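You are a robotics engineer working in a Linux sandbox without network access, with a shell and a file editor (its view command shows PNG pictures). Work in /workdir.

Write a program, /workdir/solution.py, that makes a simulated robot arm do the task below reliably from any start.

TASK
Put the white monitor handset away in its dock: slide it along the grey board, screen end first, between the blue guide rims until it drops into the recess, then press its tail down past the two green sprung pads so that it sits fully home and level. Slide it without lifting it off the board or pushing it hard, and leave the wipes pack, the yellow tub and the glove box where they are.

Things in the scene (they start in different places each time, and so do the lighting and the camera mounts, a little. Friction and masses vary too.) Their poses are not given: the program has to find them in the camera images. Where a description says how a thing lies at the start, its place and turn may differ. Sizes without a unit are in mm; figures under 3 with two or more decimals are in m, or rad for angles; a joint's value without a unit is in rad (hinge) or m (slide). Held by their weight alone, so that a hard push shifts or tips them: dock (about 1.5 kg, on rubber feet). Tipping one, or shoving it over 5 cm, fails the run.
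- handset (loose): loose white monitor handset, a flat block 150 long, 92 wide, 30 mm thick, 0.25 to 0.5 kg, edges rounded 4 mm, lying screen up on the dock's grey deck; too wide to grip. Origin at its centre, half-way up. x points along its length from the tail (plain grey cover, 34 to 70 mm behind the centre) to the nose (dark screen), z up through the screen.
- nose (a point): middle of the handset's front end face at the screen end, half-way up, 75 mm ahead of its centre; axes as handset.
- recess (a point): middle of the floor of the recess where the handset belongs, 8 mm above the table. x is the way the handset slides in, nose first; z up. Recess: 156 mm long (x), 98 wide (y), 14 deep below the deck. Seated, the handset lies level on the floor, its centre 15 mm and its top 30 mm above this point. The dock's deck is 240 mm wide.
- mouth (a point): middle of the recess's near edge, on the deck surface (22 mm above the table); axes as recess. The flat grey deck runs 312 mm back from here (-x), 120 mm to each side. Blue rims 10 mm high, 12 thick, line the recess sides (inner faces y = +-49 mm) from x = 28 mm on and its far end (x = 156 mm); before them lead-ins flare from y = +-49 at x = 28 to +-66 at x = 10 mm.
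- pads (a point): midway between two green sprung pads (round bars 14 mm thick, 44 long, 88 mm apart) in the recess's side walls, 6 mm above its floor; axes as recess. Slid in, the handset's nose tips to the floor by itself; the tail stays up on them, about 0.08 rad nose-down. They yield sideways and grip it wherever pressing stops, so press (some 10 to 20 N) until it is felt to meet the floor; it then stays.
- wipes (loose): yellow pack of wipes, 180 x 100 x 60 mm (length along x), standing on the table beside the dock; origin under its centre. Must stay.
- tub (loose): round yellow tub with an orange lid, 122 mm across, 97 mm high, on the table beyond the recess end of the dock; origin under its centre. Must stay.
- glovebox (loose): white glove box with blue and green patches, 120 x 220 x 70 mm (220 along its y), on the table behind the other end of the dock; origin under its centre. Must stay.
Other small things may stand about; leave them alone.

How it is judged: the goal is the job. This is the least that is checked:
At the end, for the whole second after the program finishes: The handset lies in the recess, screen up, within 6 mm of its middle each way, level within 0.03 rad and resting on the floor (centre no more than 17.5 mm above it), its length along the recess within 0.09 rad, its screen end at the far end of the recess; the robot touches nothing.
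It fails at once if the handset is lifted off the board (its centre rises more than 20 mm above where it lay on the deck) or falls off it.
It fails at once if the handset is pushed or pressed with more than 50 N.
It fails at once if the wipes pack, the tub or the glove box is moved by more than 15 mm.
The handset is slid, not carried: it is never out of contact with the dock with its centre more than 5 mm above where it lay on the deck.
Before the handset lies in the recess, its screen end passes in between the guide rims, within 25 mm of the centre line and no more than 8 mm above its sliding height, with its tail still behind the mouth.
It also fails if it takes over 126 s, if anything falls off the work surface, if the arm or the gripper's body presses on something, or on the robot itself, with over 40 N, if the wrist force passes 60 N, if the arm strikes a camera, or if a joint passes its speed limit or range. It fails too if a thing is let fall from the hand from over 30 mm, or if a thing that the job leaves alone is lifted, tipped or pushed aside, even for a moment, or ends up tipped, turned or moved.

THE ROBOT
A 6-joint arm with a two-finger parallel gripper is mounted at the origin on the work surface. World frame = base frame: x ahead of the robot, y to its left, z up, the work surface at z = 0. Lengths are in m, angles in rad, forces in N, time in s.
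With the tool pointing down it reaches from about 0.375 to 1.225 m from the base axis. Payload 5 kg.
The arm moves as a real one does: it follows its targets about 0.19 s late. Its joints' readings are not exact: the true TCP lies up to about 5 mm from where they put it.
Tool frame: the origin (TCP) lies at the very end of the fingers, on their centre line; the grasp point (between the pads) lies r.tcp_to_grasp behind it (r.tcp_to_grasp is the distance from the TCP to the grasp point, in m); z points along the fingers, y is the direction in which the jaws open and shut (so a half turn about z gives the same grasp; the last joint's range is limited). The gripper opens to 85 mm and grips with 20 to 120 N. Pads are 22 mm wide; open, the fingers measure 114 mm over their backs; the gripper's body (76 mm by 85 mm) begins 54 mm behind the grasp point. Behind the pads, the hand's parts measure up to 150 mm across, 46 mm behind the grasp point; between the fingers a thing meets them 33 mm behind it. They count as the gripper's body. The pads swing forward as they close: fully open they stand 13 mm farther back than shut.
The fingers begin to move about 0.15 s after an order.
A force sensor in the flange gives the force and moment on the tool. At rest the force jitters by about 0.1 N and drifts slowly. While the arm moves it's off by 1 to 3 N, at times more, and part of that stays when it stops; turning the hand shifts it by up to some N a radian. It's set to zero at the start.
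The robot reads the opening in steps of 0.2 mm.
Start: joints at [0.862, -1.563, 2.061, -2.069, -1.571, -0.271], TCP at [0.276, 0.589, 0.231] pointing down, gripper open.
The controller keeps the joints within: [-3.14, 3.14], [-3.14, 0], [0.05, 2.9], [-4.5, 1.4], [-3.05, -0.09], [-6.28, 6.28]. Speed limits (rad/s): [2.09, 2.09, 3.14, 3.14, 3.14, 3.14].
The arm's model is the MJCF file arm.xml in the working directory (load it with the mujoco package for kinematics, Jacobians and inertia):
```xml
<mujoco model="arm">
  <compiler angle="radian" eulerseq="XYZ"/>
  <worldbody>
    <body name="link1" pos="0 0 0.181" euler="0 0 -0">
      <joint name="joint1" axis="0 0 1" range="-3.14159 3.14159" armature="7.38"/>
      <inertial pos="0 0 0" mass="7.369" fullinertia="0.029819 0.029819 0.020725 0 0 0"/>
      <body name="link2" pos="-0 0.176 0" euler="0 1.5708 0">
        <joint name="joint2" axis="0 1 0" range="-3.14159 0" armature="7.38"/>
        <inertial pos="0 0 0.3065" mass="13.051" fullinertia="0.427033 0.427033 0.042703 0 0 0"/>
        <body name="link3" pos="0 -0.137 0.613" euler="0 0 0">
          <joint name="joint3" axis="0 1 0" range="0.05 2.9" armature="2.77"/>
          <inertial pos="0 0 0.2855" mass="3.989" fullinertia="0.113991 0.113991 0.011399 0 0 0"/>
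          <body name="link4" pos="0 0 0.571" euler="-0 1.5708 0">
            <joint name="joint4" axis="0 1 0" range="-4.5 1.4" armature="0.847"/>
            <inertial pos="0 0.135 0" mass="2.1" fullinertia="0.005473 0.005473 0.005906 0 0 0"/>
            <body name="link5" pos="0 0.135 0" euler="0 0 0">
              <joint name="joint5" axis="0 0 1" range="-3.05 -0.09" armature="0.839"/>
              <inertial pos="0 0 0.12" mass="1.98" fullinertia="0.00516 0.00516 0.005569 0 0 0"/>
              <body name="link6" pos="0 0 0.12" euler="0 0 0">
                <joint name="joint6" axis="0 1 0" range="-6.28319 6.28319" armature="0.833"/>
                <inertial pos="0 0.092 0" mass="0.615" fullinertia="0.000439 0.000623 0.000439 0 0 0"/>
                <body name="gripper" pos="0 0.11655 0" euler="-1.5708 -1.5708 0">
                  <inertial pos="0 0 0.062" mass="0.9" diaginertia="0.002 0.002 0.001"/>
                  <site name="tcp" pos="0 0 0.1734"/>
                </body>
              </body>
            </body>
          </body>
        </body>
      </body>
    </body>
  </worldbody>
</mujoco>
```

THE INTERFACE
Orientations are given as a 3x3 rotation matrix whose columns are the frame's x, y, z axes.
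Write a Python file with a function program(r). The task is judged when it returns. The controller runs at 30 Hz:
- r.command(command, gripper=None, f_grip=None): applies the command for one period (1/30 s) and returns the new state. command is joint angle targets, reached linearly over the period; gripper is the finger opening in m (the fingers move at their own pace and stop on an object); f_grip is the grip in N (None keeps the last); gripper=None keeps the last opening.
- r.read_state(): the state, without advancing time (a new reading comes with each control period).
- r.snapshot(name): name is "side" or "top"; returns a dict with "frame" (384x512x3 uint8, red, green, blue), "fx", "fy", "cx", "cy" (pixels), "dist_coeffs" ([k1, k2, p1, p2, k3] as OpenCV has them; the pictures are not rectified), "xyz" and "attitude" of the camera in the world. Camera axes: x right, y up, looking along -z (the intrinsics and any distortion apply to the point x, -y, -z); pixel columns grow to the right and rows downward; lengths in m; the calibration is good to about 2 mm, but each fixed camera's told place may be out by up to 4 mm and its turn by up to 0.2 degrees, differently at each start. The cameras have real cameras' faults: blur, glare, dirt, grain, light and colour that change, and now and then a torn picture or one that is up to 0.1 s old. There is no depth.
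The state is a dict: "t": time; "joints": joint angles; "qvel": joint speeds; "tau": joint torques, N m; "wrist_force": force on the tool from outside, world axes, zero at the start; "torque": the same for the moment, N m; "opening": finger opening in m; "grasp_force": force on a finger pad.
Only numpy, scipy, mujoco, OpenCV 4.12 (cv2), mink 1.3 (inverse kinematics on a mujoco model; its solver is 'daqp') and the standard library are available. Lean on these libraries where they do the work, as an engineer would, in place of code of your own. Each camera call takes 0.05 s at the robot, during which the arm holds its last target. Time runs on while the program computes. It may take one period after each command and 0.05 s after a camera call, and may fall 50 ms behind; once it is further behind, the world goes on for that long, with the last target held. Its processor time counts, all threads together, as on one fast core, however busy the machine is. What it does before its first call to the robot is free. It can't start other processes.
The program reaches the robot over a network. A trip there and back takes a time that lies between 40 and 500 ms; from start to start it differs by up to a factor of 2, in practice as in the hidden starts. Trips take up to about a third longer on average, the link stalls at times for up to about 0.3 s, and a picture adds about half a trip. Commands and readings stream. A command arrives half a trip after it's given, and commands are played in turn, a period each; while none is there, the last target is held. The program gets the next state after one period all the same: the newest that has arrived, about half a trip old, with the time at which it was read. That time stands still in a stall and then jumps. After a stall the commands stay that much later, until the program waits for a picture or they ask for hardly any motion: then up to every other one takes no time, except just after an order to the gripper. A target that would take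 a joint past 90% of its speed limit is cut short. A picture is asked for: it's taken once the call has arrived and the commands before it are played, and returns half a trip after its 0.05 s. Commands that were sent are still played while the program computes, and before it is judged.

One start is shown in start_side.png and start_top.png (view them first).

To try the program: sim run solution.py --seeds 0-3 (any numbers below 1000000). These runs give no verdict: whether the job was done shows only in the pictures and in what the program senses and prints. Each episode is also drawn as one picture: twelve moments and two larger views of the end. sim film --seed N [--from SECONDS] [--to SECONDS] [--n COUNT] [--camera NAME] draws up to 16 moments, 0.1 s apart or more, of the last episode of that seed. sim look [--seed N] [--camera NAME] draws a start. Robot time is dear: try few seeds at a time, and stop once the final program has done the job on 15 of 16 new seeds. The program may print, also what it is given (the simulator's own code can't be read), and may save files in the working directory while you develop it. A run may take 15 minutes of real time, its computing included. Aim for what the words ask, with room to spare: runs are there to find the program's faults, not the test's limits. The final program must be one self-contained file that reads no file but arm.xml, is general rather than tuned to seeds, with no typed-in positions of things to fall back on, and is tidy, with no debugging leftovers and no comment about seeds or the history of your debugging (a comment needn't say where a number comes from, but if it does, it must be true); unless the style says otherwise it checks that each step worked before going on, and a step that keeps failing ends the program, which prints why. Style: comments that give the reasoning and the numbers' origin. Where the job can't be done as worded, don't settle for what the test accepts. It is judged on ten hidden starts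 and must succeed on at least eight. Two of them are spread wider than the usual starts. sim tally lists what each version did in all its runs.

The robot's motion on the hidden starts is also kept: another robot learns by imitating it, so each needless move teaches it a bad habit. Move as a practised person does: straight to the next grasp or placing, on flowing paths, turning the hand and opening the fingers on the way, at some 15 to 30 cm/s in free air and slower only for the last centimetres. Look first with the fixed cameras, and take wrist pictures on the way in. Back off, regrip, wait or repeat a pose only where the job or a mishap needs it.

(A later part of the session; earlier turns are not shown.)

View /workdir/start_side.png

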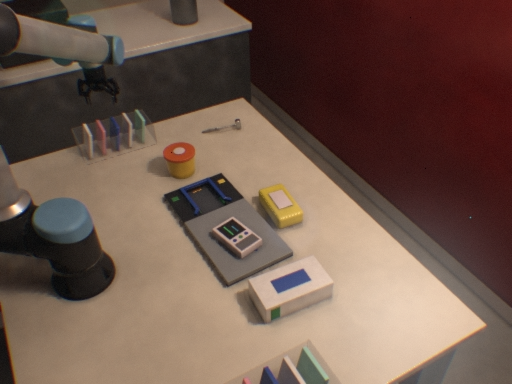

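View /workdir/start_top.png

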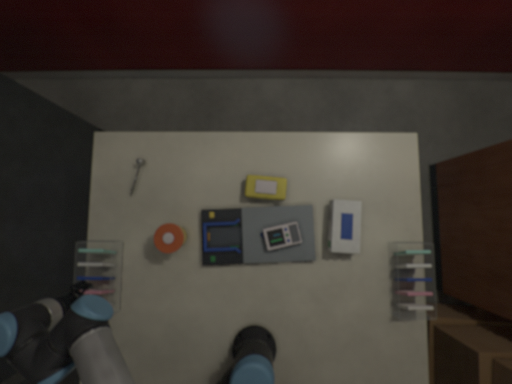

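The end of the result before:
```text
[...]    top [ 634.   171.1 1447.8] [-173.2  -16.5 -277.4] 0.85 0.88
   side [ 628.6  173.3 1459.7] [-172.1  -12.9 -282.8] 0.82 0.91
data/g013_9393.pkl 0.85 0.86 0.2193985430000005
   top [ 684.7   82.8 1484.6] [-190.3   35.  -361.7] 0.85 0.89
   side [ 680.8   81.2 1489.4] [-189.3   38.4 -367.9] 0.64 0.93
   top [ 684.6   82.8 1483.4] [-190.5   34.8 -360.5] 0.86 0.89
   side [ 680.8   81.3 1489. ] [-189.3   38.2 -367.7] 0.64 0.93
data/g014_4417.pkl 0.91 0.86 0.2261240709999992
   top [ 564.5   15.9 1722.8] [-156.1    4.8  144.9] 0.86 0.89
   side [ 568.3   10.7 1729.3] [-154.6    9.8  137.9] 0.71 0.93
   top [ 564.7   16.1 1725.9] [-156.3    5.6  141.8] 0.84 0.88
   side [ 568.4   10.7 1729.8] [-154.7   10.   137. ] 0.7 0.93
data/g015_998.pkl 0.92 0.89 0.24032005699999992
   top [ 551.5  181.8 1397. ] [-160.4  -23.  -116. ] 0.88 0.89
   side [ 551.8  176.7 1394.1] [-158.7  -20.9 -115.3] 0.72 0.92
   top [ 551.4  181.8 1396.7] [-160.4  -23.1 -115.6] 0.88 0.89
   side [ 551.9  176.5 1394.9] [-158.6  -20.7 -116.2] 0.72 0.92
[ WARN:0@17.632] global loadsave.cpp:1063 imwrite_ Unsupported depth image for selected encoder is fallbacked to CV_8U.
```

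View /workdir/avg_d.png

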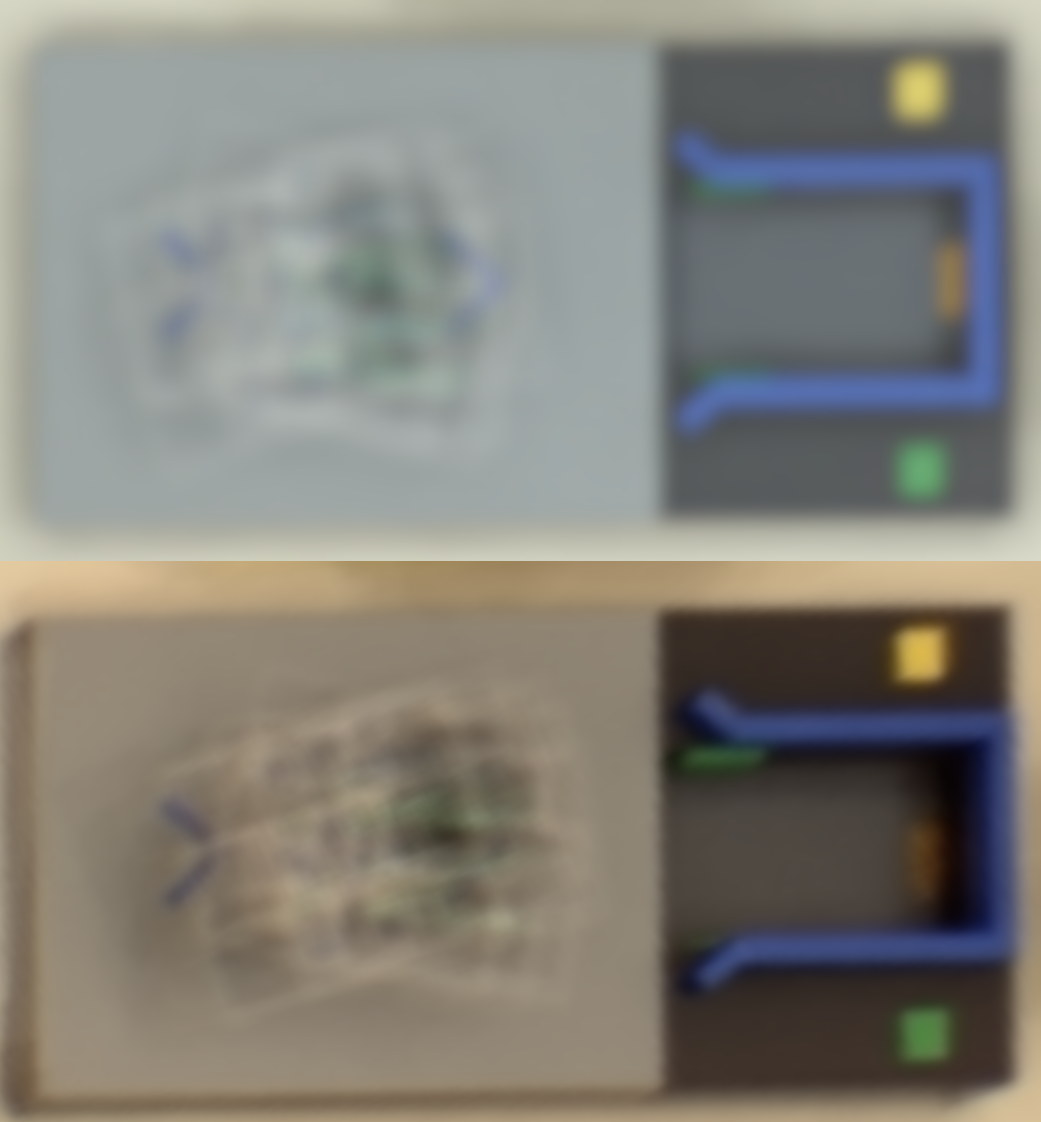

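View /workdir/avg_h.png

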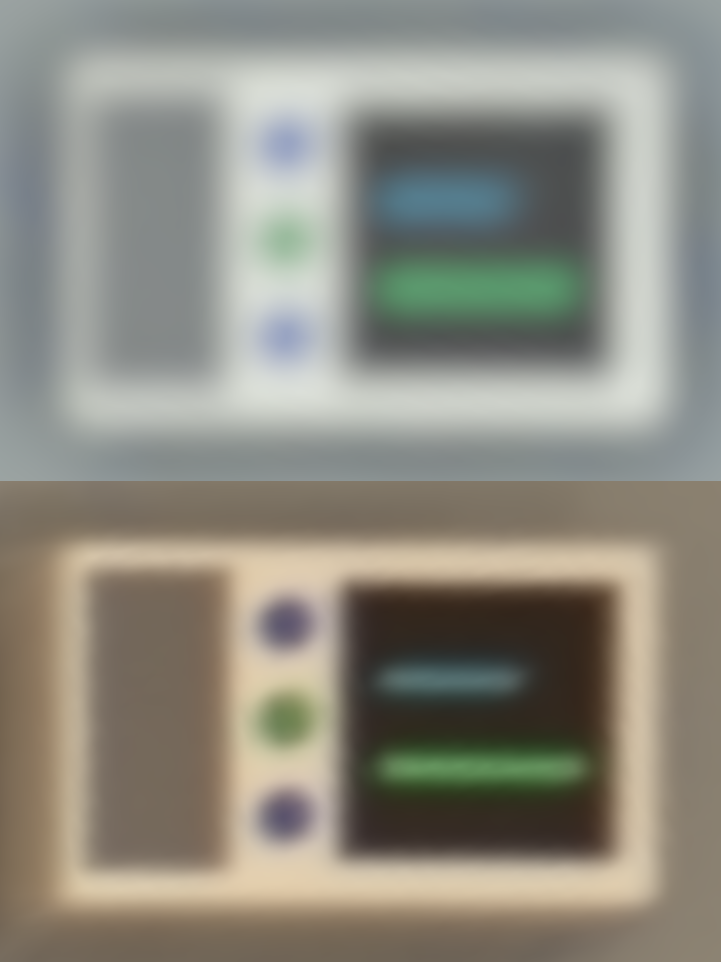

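```bash
cd /workdir; cat > pl.py <<'E'
import numpy as np,time
from scipy.optimize import minimize
np.set_printoptions(precision=2,suppress=True,linewidth=200)
K=6;N=30
B=np.stack([np.interp(np.linspace(0,1,N),np.linspace(0,1,K),e) for e in np.eye(K)],1)
def roll(p,u,c,mu,d):
    fy=mu*B@u[:K]; m=d*B@u[K:2*K]; ds=u[2*K]*100/N
    w=-(75*fy+m)/c**2*ds; th=p[2]+np.cumsum(w); tm=th-w/2
    return np.c_[p[0]+np.cumsum(np.cos(tm)-fy*np.sin(tm))*ds,p[1]+np.cumsum(np.sin(tm)+fy*np.cos(tm))*ds,th]
def plan(p,c,mu,d,xe,the):
    def eq(u):
        x,y,t=roll(p,u,c,mu,d)[-1]; return [(x+75*np.cos(t)-xe)/50,(y+75*np.sin(t))/50]
    def ineq(u):
        t=roll(p,u,c,mu,d)[-1,2]
        return np.r_[u[-1]-u[:2*K],u[-1]+u[:2*K],the-t,the+t]
    u=np.r_[np.zeros(2*K),(xe-75-p[0])/100,1]
    o=minimize(lambda u:u[-1]+.02*u[:2*K]@u[:2*K],u,method='SLSQP',constraints=[dict(type='eq',fun=eq),dict(type='ineq',fun=ineq)],options=dict(ftol=1e-4))
    return o.x[-1]
for c in(80,50):
  for xe,the in((20,0.001),(20,.15)):
    print(c,xe,the)
    for x in(-135,-160,-190):
        t=time.time()
        print(x,[np.array([plan((x,y,th),c,.7,36,xe,the) for th in(-.36,-.18,0,.18,.36)]) for y in(0,18,35)],round((time.time()-t)/15,2))
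E
OMP_NUM_THREADS=1 python pl.py; python -c "
import mujoco,numpy as np
m=mujoco.MjModel.from_xml_path('arm.xml');d=mujoco.MjData(m);d.qpos[:]=[0.862, -1.563, 2.061, -2.069, -1.571, -0.271];mujoco.mj_forward(m,d);print(d.site_xpos,d.site_xmat.reshape(3,3).round(3))"
```

```text
80 20 0.001
-135 [array([0.83, 0.43, 0.  , 0.43, 0.83]), array([0.52, 0.18, 0.4 , 0.79, 1.17]), array([0.32, 0.43, 0.77, 1.12, 1.44])] 0.02
-160 [array([0.65, 0.34, 0.  , 0.34, 0.65]), array([0.43, 0.13, 0.29, 0.6 , 0.9 ]), array([0.26, 0.28, 0.56, 0.84, 1.11])] 0.02
-190 [array([0.53, 0.27, 0.  , 0.27, 0.53]), array([0.36, 0.11, 0.21, 0.46, 0.7 ]), array([0.23, 0.19, 0.4 , 0.63, 0.85])] 0.02
80 20 0.15
-135 [array([0.74, 0.38, 0.  , 0.38, 0.74]), array([0.5 , 0.14, 0.26, 0.66, 1.  ]), array([0.28, 0.18, 0.57, 0.95, 1.26])] 0.02
-160 [array([0.57, 0.29, 0.  , 0.29, 0.57]), array([0.4 , 0.13, 0.16, 0.48, 0.76]), array([0.26, 0.07, 0.39, 0.7 , 0.96])] 0.02
-190 [array([0.45, 0.22, 0.  , 0.22, 0.45]), array([0.32, 0.11, 0.11, 0.36, 0.59]), array([0.23, 0.02, 0.26, 0.51, 0.73])] 0.02
50 20 0.001
-135 [array([0.35, 0.18, 0.  , 0.18, 0.35]), array([0.15, 0.13, 0.27, 0.43, 0.57]), array([0.23, 0.34, 0.47, 0.6 , 0.71])] 0.02
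-160 [array([0.27, 0.14, 0.  , 0.14, 0.27]), array([0.14, 0.07, 0.17, 0.29, 0.4 ]), array([0.13, 0.2 , 0.31, 0.41, 0.5 ])] 0.02
-190 [array([0.21, 0.11, 0.  , 0.11, 0.21]), array([0.12, 0.04, 0.11, 0.2 , 0.3 ]), array([0.08, 0.12, 0.2 , 0.28, 0.36])] 0.02
50 20 0.15
-135 [array([0.23, 0.1 , 0.  , 0.1 , 0.23]), array([0.14, 0.04, 0.08, 0.26, 0.42]), array([0.08, 0.14, 0.3 , 0.45, 0.58])] 0.01
-160 [array([0.18, 0.08, 0.  , 0.08, 0.18]), array([0.11, 0.04, 0.05, 0.18, 0.3 ]), array([0.07, 0.05, 0.18, 0.3 , 0.41])] 0.01
-190 [array([0.15, 0.06, 0.  , 0.06, 0.15]), array([0.1 , 0.03, 0.03, 0.12, 0.22]), array([0.07, 0.01, 0.1 , 0.21, 0.3 ])] 0.01
[[0.2757449  0.58881378 0.23130384]] [[ 0.424  0.906  0.   ]
 [ 0.906 -0.424  0.   ]
 [ 0.     0.    -1.   ]]
```

```bash
cd /workdir; cat > core.py <<'E'
import cv2
import mink
import mujoco
import numpy as np
from scipy.interpolate import CubicSpline
from scipy.optimize import least_squares, minimize

cv2.setNumThreads(1)
DT = 1 / 30
DECK_Z, RIM_Z, TOP_Z, SEATED_TOP_Z = 0.022, 0.032, 0.052, 0.038
HALF_L, HALF_W = 0.075, 0.046

def rot(a):
    c, s = np.cos(a), np.sin(a)
    return np.array([[c, -s], [s, c]])

def compose(a, b):
    return np.r_[a[:2] + rot(a[2]) @ b[:2], a[2] + b[2]]

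def relative(a, b):
    return np.r_[rot(-a[2]) @ (b[:2] - a[:2]), b[2] - a[2]]

def grid(x0, x1, y0, y1, step):
    return np.dstack(np.meshgrid(np.arange(x0, x1 + step / 2, step), np.arange(y0, y1 + step / 2, step)))

def box(x0, x1, y0, y1):
    return [(x0, y0), (x1, y0), (x1, y1), (x0, y1)]

def disc(x, y, radius):
    return [(x + radius * np.cos(a), y + radius * np.sin(a)) for a in np.arange(12) * np.pi / 6]

def sample(shot, pose, xy, z):
    flat = xy @ rot(pose[2]).T + pose[:2]
    p = (np.dstack([flat, np.broadcast_to(z, flat.shape[:2])]) - shot["xyz"]) @ shot["attitude"]
    x, y = -p[..., 0] / p[..., 2], p[..., 1] / p[..., 2]
    k = 1 + shot["dist_coeffs"][0] * (x * x + y * y)
    u, v = shot["fx"] * x * k + shot["cx"], shot["fy"] * y * k + shot["cy"]
    return cv2.remap(np.float32(shot["frame"]), np.float32(u), np.float32(v), cv2.INTER_LINEAR, borderMode=cv2.BORDER_REPLICATE)

class Pattern:
    def __init__(self, extent, z, parts, raised=(), hidden=()):
        self.extent, self.z = np.array(extent) / 1000, z
        x0, x1, y0, y1 = extent
        def paint(polygons):
            canvas = np.zeros((2 * (y1 - y0) + 1, 2 * (x1 - x0) + 1), np.float32)
            for polygon in polygons:
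                cv2.fillPoly(canvas, [np.int32(np.round((np.array(polygon) - (x0, y0)) * 2))], 1)
            return canvas
        layers = [paint([box(*extent)])]
        for _, polygons in parts[1:]:
            cover = paint(polygons)
            layers = [layer * (1 - cover) for layer in layers] + [cover]
        layers = np.dstack([cv2.GaussianBlur(layer, (0, 0), 6) for layer in layers])
        self.picture = np.float32(layers[::8, ::8] @ np.array([colour for colour, _ in parts]))
        keep = paint(hidden)[::4, ::4] == 0
        xy = grid(*extent, 2)[keep] / 1000
        self.points = xy[None]
        self.lift = (RIM_Z - DECK_Z) * cv2.dilate(paint(raised), np.ones((41, 41)))[::4, ::4][keep]
        layers = layers[::4, ::4][keep]
        self.model = np.linalg.qr(np.c_[layers, layers * xy[:, :1], layers * xy[:, 1:]])[0]
        self.shading = np.linalg.qr(np.c_[np.ones(len(xy)), xy])[0]

    def search(self, shot, centre, reach, turns):
        window = grid(*(self.extent + reach * np.array([-1, 1, -1, 1])), 0.004)
        best_score, best = -np.inf, None
        for turn in turns:
            frame = centre + [0, 0, turn]
            scores = cv2.matchTemplate(sample(shot, frame, window, self.z), self.picture, cv2.TM_CCOEFF_NORMED)
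            _, score, _, cell = cv2.minMaxLoc(scores)
            if score > best_score:
                best_score, best = score, compose(frame, np.r_[np.array(cell) * 0.004 - reach, 0])
        return best

    def fit(self, shot, pose, rise=0.0):
        unit = np.array([0.001, 0.001, 0.01])
        def residual(step):
            seen = sample(shot, pose + step * unit, self.points, self.z + self.lift + rise)[0]
            contrast = np.linalg.norm(seen - self.shading @ (self.shading.T @ seen)) + 1e-6
            return (seen - self.model @ (self.model.T @ seen)).ravel() / contrast
        def jacobian(step):
            return np.stack([residual(step + e) - residual(step - e) for e in np.eye(3) / 2], 1)
        result = least_squares(residual, np.zeros(3), jacobian, method="lm", max_nfev=10, xtol=1e-2)
        return pose + result.x * unit, 1 - 2 * result.cost

HALF_RIM = [(10, 66), (28, 49), (156, 49), (156, 0), (168, 0), (168, 61), (33, 61), (18, 75)]
RIMS = [HALF_RIM, [(x, -y) for x, y in HALF_RIM]]
DOCK = Pattern((-20, 160, -112, 112), DECK_Z, [
    ((45, 45, 50), []), ((125, 130, 135), [box(-20, 0, -112, 112)]), ((70, 72, 80), [box(0, 156, -49, 49)]),
    ((45, 70, 160), RIMS), ((200, 180, 70), [box(118, 142, -107, -83)]), ((60, 130, 70), [box(118, 142, 83, 107)])],
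    raised=RIMS, hidden=[box(-20, 160, -44, 44)])
FACE = [((110, 110, 115), []), ((220, 220, 215), [box(-75, 75, -46, 46)]), ((40, 42, 45), [box(-6, 64, -35, 35)]),
    ((120, 120, 125), [box(-70, -34, -38, 38)]), ((60, 170, 90), [box(3, 55, 10, 14)]), ((60, 130, 160), [box(3, 39, -12, -8)]),
    ((60, 80, 170), [disc(-20, 24, 6.5), disc(-20, -24, 6.5)]), ((60, 150, 80), [disc(-20, 0, 6.5)])]
HANDSET = Pattern((-76, 76, -48, 48), TOP_Z, FACE)
E
cat > t2.py <<'E'
from core import *
import pickle,glob,time
np.set_printoptions(precision=1,suppress=True,linewidth=200)
D=[]
for f in sorted(glob.glob('data/g*.pkl')):
    o=pickle.load(open(f,'rb')); t=time.process_time()
    d0=DOCK.search(o[0][1],np.array([0.6,0.05,np.pi/2]),.28,np.arange(-.6,.61,.1))
    d0,_=DOCK.fit(o[0][1],d0)
    h0=HANDSET.search(o[0][1],compose(d0,[-.16,0,0]),.1,np.arange(-.8,.81,.1))
    R=[];t=time.process_time()-t
    for n,s in o[:2]:
        d,q=DOCK.fit(s,d0); h,q2=HANDSET.fit(s,h0)
        R.append(np.r_[d*1e3,relative(d,h)*1e3,q*100,q2*100])
    print(f[5:9],R[0],R[1][:6]-R[0][:6],R[1][6:],round(t,2));D.append(R[1]-R[0])
print(np.mean(D,0),np.std(D,0))
E
OMP_NUM_THREADS=1 python t2.py
```

```text
g000 [ 631.6   94.  1407.6 -158.8   16.6 -314.3   95.9   90.7] [  1.    5.6  22.8   1.    3.9 -21.5] [78.9 94.6] 0.19
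g001 [ 466.7  -25.2 1606.8 -187.9   -2.7 -243.1   94.1   91.6] [ 0.1 -3.8  3.1  1.9  0.8 -2.5] [83.5 91.3] 0.2
g002 [ 599.5   59.3 1369.9 -142.8   26.4  164.5   91.4   90.5] [-4.3 -1.  10.5 -2.   3.  -9.2] [94.3 95.8] 0.19
g003 [ 526.3  199.7 1752.  -174.7   -5.7  -61.2   95.6   92.1] [  2.6 -11.4  -0.5  14.7  -0.5  14.5] [93.5 61.5] 0.19
g004 [ 610.   -45.7 1401.7 -157.2   -8.5 -228.    95.8   91. ] [-1.2  2.2  0.6 -0.3 -1.2 -1.2] [92.2 95.5] 0.18
g005 [ 651.8  -36.3 1482.3 -190.5   -7.9 -319.6   96.8   91.3] [ 2.4  4.1  7.  -1.6  0.5 -8.3] [92.8 95.6] 0.18
g006 [ 467.1   27.4 1525.1 -134.5    9.6 -124.2   94.5   91.8] [ 5.5  5.1 -4.5 -0.   0.1 -0.4] [94.7 95.8] 0.19
g007 [ 578.4  -37.1 1465.4 -175.8   27.5  220.9   96.    91.7] [-1.   4.6  3.7  0.5  1.1 -2.6] [92.7 97. ] 0.18
g008 [ 494.1   28.7 1685.  -142.2   -7.   -91.2   96.4   91.6] [-2.3 -7.3  1.2  1.8 -0.3 -2.8] [95.8 95.9] 0.18
g009 [ 527.6  131.1 1429.5 -162.8  -25.1  240.4   92.9   91.2] [-1.  10.3  1.8 -1.5 -0.  -4.2] [91.3 96.2] 0.18
g010 [ 661.5   77.7 1681.8 -150.8   30.3  287.7   95.8   87.8] [-10.7   4.1   5.   -0.9  -0.8   2.2] [93.  96.3] 0.19
g011 [ 534.3   36.9 1386.4 -185.7   33.2 -271.    91.2   89.3] [ 5.1  5.3 -0.7  1.1 -2.5  7.7] [94.9 94.7] 0.2
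g012 [ 633.1  170.7 1443.1 -172.8  -17.5 -272.9   96.6   91.1] [-7.6  3.3  5.7  1.3 -0.4  3.4] [94.8 95.1] 0.2
g013 [ 683.1   81.8 1475.2 -189.3   31.4 -344.5   96.3   91.6] [-6.2 -0.3  3.1  0.2  0.8 -9.9] [91.1 95.4] 0.18
g014 [ 563.9   14.9 1717.9 -155.4    4.1  146.2   95.7   92.4] [ 0.9 -4.8  2.9  1.2  1.2  2.2] [93.4 96.5] 0.19
g015 [ 550.6  180.8 1391.9 -159.1  -23.8 -111.3   96.5   92. ] [-1.1 -3.7 -1.4  0.9  0.3  0.9] [88.6 95.9] 0.19
[-1.1  0.8  3.8  1.1  0.4 -2.  -3.5  2.2] [4.3 5.5 6.  3.7 1.5 7.8 4.9 8.6]
```

```bash
cd /workdir; cat core.py > e1.py; cat >> e1.py <<'E'
import pickle,os
K=6;N=30
B=np.stack([np.interp(np.linspace(0,1,N),np.linspace(0,1,K),e) for e in np.eye(K)],1)
def roll(p,u,c=80,mu=.7,d=36):
    fy=mu*B@u[:K]; m=d*B@u[K:2*K]; ds=u[2*K]*100/N
    w=-(75*fy+m)/c**2*ds; th=p[2]+np.cumsum(w); tm=th-w/2
    return np.c_[p[0]+np.cumsum(np.cos(tm)-fy*np.sin(tm))*ds,p[1]+np.cumsum(np.sin(tm)+fy*np.cos(tm))*ds,th]
def plan(p,xe=15):
    p=p*[1e3,1e3,1]
    def eq(u):
        x,y,t=roll(p,u)[-1]; return [(x+75*np.cos(t)-xe)/50,y/50,t]
    ineq=lambda u:np.r_[u[-1]-u[:2*K],u[-1]+u[:2*K]]
    o=minimize(lambda u:u[-1]+.05*u[:2*K]@u[:2*K],np.r_[np.zeros(2*K),(xe-75-p[0])/100,1],method='SLSQP',constraints=[dict(type='eq',fun=eq),dict(type='ineq',fun=ineq)],options=dict(ftol=1e-4))
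    print('use',o.x[-1])
    return np.vstack([p,roll(p,o.x)])*[1e-3,1e-3,1]
M=mujoco.MjModel.from_xml_path('arm.xml')
class Arm:
    def __init__(s,r):
        s.r=r;s.st=r.read_state();s.cfg=mink.Configuration(M,s.st['joints']);s.m=mink.Configuration(M)
        s.task=mink.FrameTask('tcp','site',1,1);s.pose=s.fk(s.st['joints']);s.log=[];s.tag=0
    def fk(s,q):
        s.m.update(q);T=s.m.get_transform_frame_to_world('tcp','site').as_matrix()
        return np.r_[T[:3,3],np.arctan2(T[1,0],T[0,0])]
    def step(s,p):
        R=mink.SO3.from_z_radians(p[3])@mink.SO3.from_x_radians(np.pi)
        s.task.set_target(mink.SE3.from_rotation_and_translation(R,p[:3]))
        for _ in range(2): s.cfg.integrate_inplace(mink.solve_ik(s.cfg,[s.task],1,'daqp',1e-9),1)
        s.st=s.r.command(s.cfg.q,0.06);s.pose=p
        s.log.append(np.r_[s.tag,s.st['t'],p,s.fk(s.st['joints']),s.st['wrist_force'],s.st['torque']])
    def go(s,pts,v,acc=.4):
        P=np.vstack([s.pose,pts]);L=np.r_[0,np.cumsum(np.linalg.norm(np.diff(P[:,:3],axis=0),axis=1))]
        T=max(L[-1]/v*1.5,.4)
        for t in np.linspace(0,1,int(T/DT)+1)[1:]:
            s.step(np.array([np.interp(L[-1]*t*t*(3-2*t),L,c) for c in P.T]))
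        s.tag+=1
    def hold(s,T):
        for _ in range(int(T/DT)): s.step(s.pose)
        s.tag+=1
    def creep(s,dirn,v,dist,F):
        f0=s.st['wrist_force']
        for _ in range(int(dist/v/DT)):
            s.step(s.pose+np.r_[dirn,0]*v*DT)
            if -(s.st['wrist_force']-f0)@dirn>F:break
        s.tag+=1
def program(r):
    a=Arm(r);shots=[r.snapshot('top'),r.snapshot('side')]
    d=DOCK.fit(shots[0],DOCK.search(shots[0],np.array([0.6,0.05,np.pi/2]),.28,np.arange(-.6,.61,.1)))[0]
    h=HANDSET.fit(shots[0],HANDSET.search(shots[0],compose(d,[-.16,0,0]),.1,np.arange(-.8,.81,.1)))[0]
    rel=relative(d,h);print(d,rel)
    path=plan(rel)
    def hand(p,back=0,z=.029):
        w=compose(compose(d,p),[-.086-back,0,0]);return np.array([w[0],w[1],z,w[2]])
    a.go([hand(rel,.015,.12)],.25);a.go([hand(rel,.015)],.1);a.hold(.5)
    a.go([hand(p) for p in path],.05);a.hold(.5)
    shots+=[r.snapshot('top'),r.snapshot('side')]
    a.go([hand(np.array([.069,0,0]))],.05)
    X=np.r_[rot(d[2])[:,0],0]
    a.creep(X,.004,.022,5);a.hold(1.)
    shots+=[r.snapshot('top'),r.snapshot('side')]
    p=a.pose;a.go([p-np.r_[X,0]*.006,p-np.r_[X,0]*.006+[0,0,.04,0],p+np.r_[X,0]*.03+[0,0,.04,0],p+np.r_[X,0]*.03+[0,0,.026,0]],.08);a.hold(.6)
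    a.creep(np.array([0,0,-1.]),.003,.03,26);a.hold(.7)
    a.go([a.pose+[0,0,.17,0]],.2);a.hold(.3)
    shots+=[r.snapshot('top'),r.snapshot('side')]
    os.makedirs('logs',exist_ok=True)
    pickle.dump((d,rel,path,shots,np.array(a.log)),open('logs/e1_%d.pkl'%(d[0]*1e3),'wb'))
E
sim run e1.py --seeds 0-1
```

```text
seed 0: stopped at 33.15 s: the force at the wrist passed 60 N (33.15 s, 0.07 s of it while the program computed)
  peaks (forces smoothed over 0.04 s; joint_speed as a share of its limit): {'wrist_N': 60.51, 'joint_speed': 0.27}
  printed:
    [0.59948956 0.05926884 1.36986058] [-0.14276247  0.02643019  0.16454126]
    use 0.9283016471064318
seed 1: stopped at 31.25 s: the force at the wrist passed 60 N (31.25 s, 0.08 s of it while the program computed)
  peaks (forces smoothed over 0.04 s; joint_speed as a share of its limit): {'wrist_N': 60.29, 'joint_speed': 0.25}
  printed:
    [0.5262927  0.19973909 1.75204028] [-0.17465929 -0.00573328 -0.06116667]
    use 0.18453365720476228
seed 0 drawn, picture: /workdir/pics/film_18_0.png
seed 1 drawn, picture: /workdir/pics/film_18_1.png
2 run
```

View /workdir/pics/film_18_0.png

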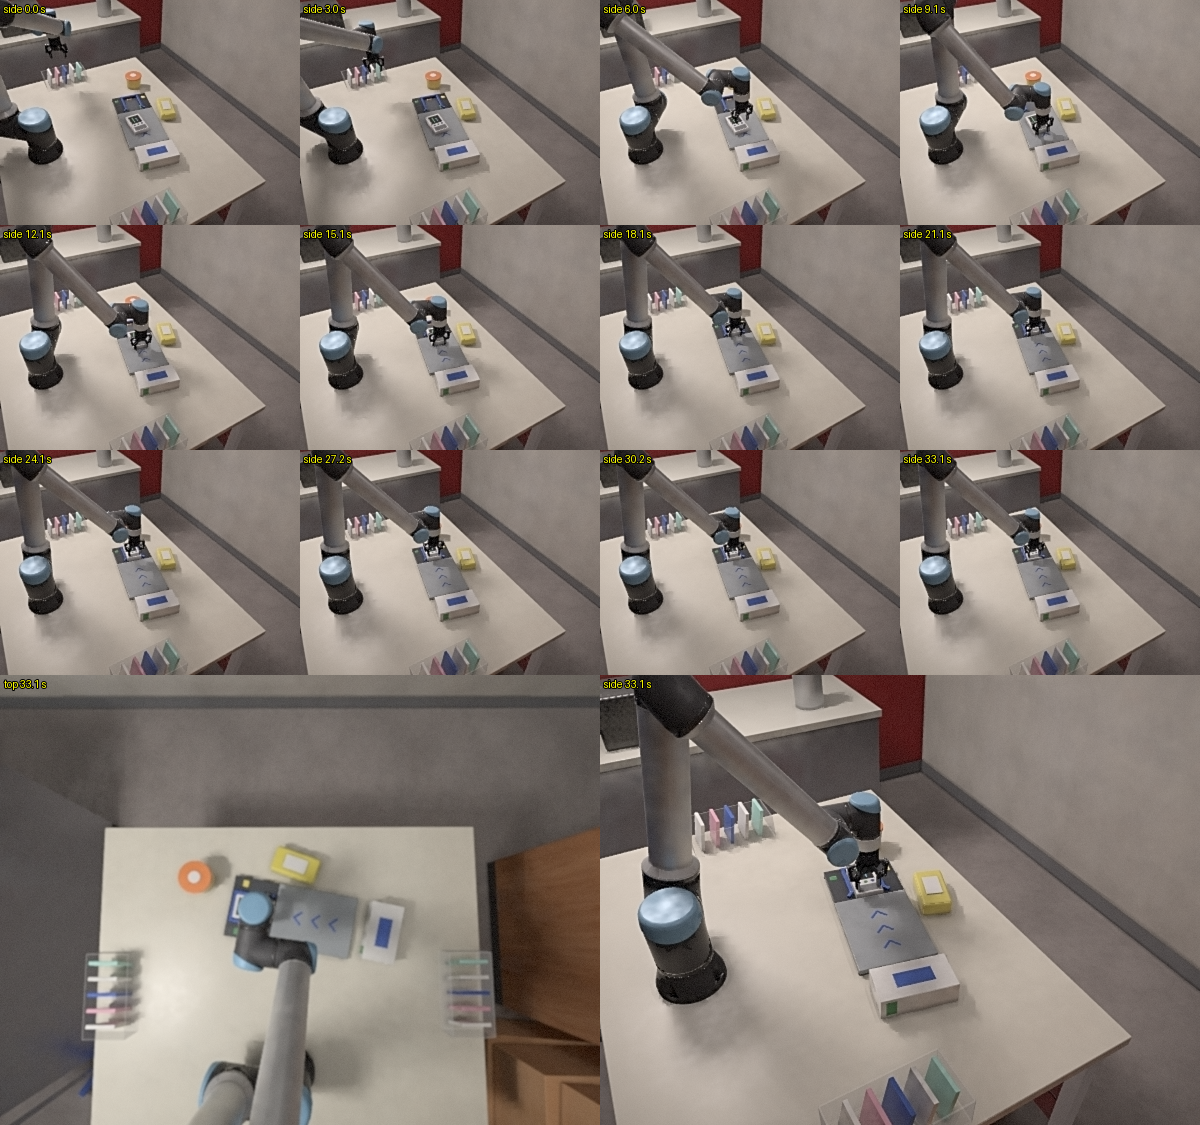

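```bash
cd /workdir; mkdir -p logs; python - <<'E'
s=open('e1.py').read()
s=s.replace("a.creep(np.array([0,0,-1.]),.003,.03,26);a.hold(.7)","""Z=np.array([0,0,-1.]);f0=a.st['wrist_force'];a.creep(Z,.003,.03,3)
    for i in range(600):
        a.step(a.pose+np.r_[Z,0]*.001*DT)
        if a.st['wrist_force'][2]-f0[2]>24:break
        if i%30==0: pickle.dump((d,rel,path,shots,np.array(a.log)),open('logs/e1_%d.pkl'%(d[0]*1e3),'wb'))
    a.tag+=1;a.hold(1.5)""")
open('e1.py','w').write(s)
E
sim run e1.py --seeds 0-1
cat > plot.py <<'E'
import numpy as np,cv2
def plot(series,t,W=1500,H=200):
    out=[]
    for name,Y in series:
        Y=np.array(Y).reshape(len(t),-1);im=np.full((H,W,3),255,np.uint8);lo,hi=Y.min(),Y.max()+1e-9
        fx=lambda t_:(t_-t[0])/(t[-1]-t[0])*(W-60)+55; fy=lambda y:H-8-(y-lo)/(hi-lo)*(H-16)
        for s in np.arange(np.ceil(t[0]),t[-1]):
            cv2.line(im,(int(fx(s)),0),(int(fx(s)),H),(225,)*3);cv2.putText(im,'%d'%s,(int(fx(s)),H-2),0,.35,(0,0,0))
        for y in np.linspace(lo,hi,6):
            cv2.line(im,(50,int(fy(y))),(W,int(fy(y))),(225,)*3);cv2.putText(im,'%.1f'%y,(0,int(fy(y))+3),0,.4,(0,0,0))
        for y,c in zip(Y.T,[(0,0,255),(0,150,0),(255,0,0),(0,0,0)]): cv2.polylines(im,[np.int32(np.c_[fx(t),fy(y)])],False,c,1,cv2.LINE_AA)
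        cv2.putText(im,name,(60,14),0,.5,(0,0,0));out.append(im)
    return np.vstack(out)
E
cat > a1.py <<'E'
from core import *;from plot import plot;import pickle,glob
ims=[];pics=[]
for f in sorted(glob.glob('logs/e1_*')):
    d,rel,path,shots,L=pickle.load(open(f,'rb'));R=rot(-d[2]);t=L[:,1]
    c=(L[:,2:4]-d[:2])@R.T*1e3;m=(L[:,6:8]-d[:2])@R.T*1e3;F=np.c_[L[:,10:12]@R.T,L[:,12]]
    ims.append(plot([('x,z cmd',np.c_[np.clip(c[:,0],-20,40),np.clip(m[:,0],-20,40),np.clip(L[:,[4,8]]*1e3,0,60)]),('F',np.clip(F,-10,10)),('F',F),('err',np.clip(np.c_[c-m,(L[:,4]-L[:,8])*1e3],-3,3))],t))
    pics.append(np.hstack([sample(s,d,grid(-.2,.19,-.14,.14,.001),.045) for s in shots[2:6]]))
    pics.append(np.hstack([sample(s,d,grid(-.2,.19,-.14,.14,.001),.038) for s in shots[:2]+shots[6:]]))
cv2.imwrite('p.png',np.vstack(ims));cv2.imwrite('q.png',np.uint8(np.vstack(pics)[...,::-1]))
E
python a1.py
```

View /workdir/p.png

View /workdir/q.png

```text
seed 0: ran (44.07 s, 0.07 s of it while the program computed)
  peaks (forces smoothed over 0.04 s; joint_speed as a share of its limit): {'wrist_N': 36.01, 'joint_speed': 0.27}
  printed:
    [0.59948956 0.05926884 1.36986058] [-0.14276247  0.02643019  0.16454126]
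    use 0.9283016471064318
seed 1: ran (36.25 s, 0.08 s of it while the program computed)
  peaks (forces smoothed over 0.04 s; joint_speed as a share of its limit): {'wrist_N': 46.49, 'joint_speed': 0.25}
  printed:
    [0.5262927  0.19973909 1.75204028] [-0.17465929 -0.00573328 -0.06116667]
    use 0.18453365720476228
seed 0 drawn, picture: /workdir/pics/film_20_0.png
seed 1 drawn, picture: /workdir/pics/film_20_1.png
2 run
```

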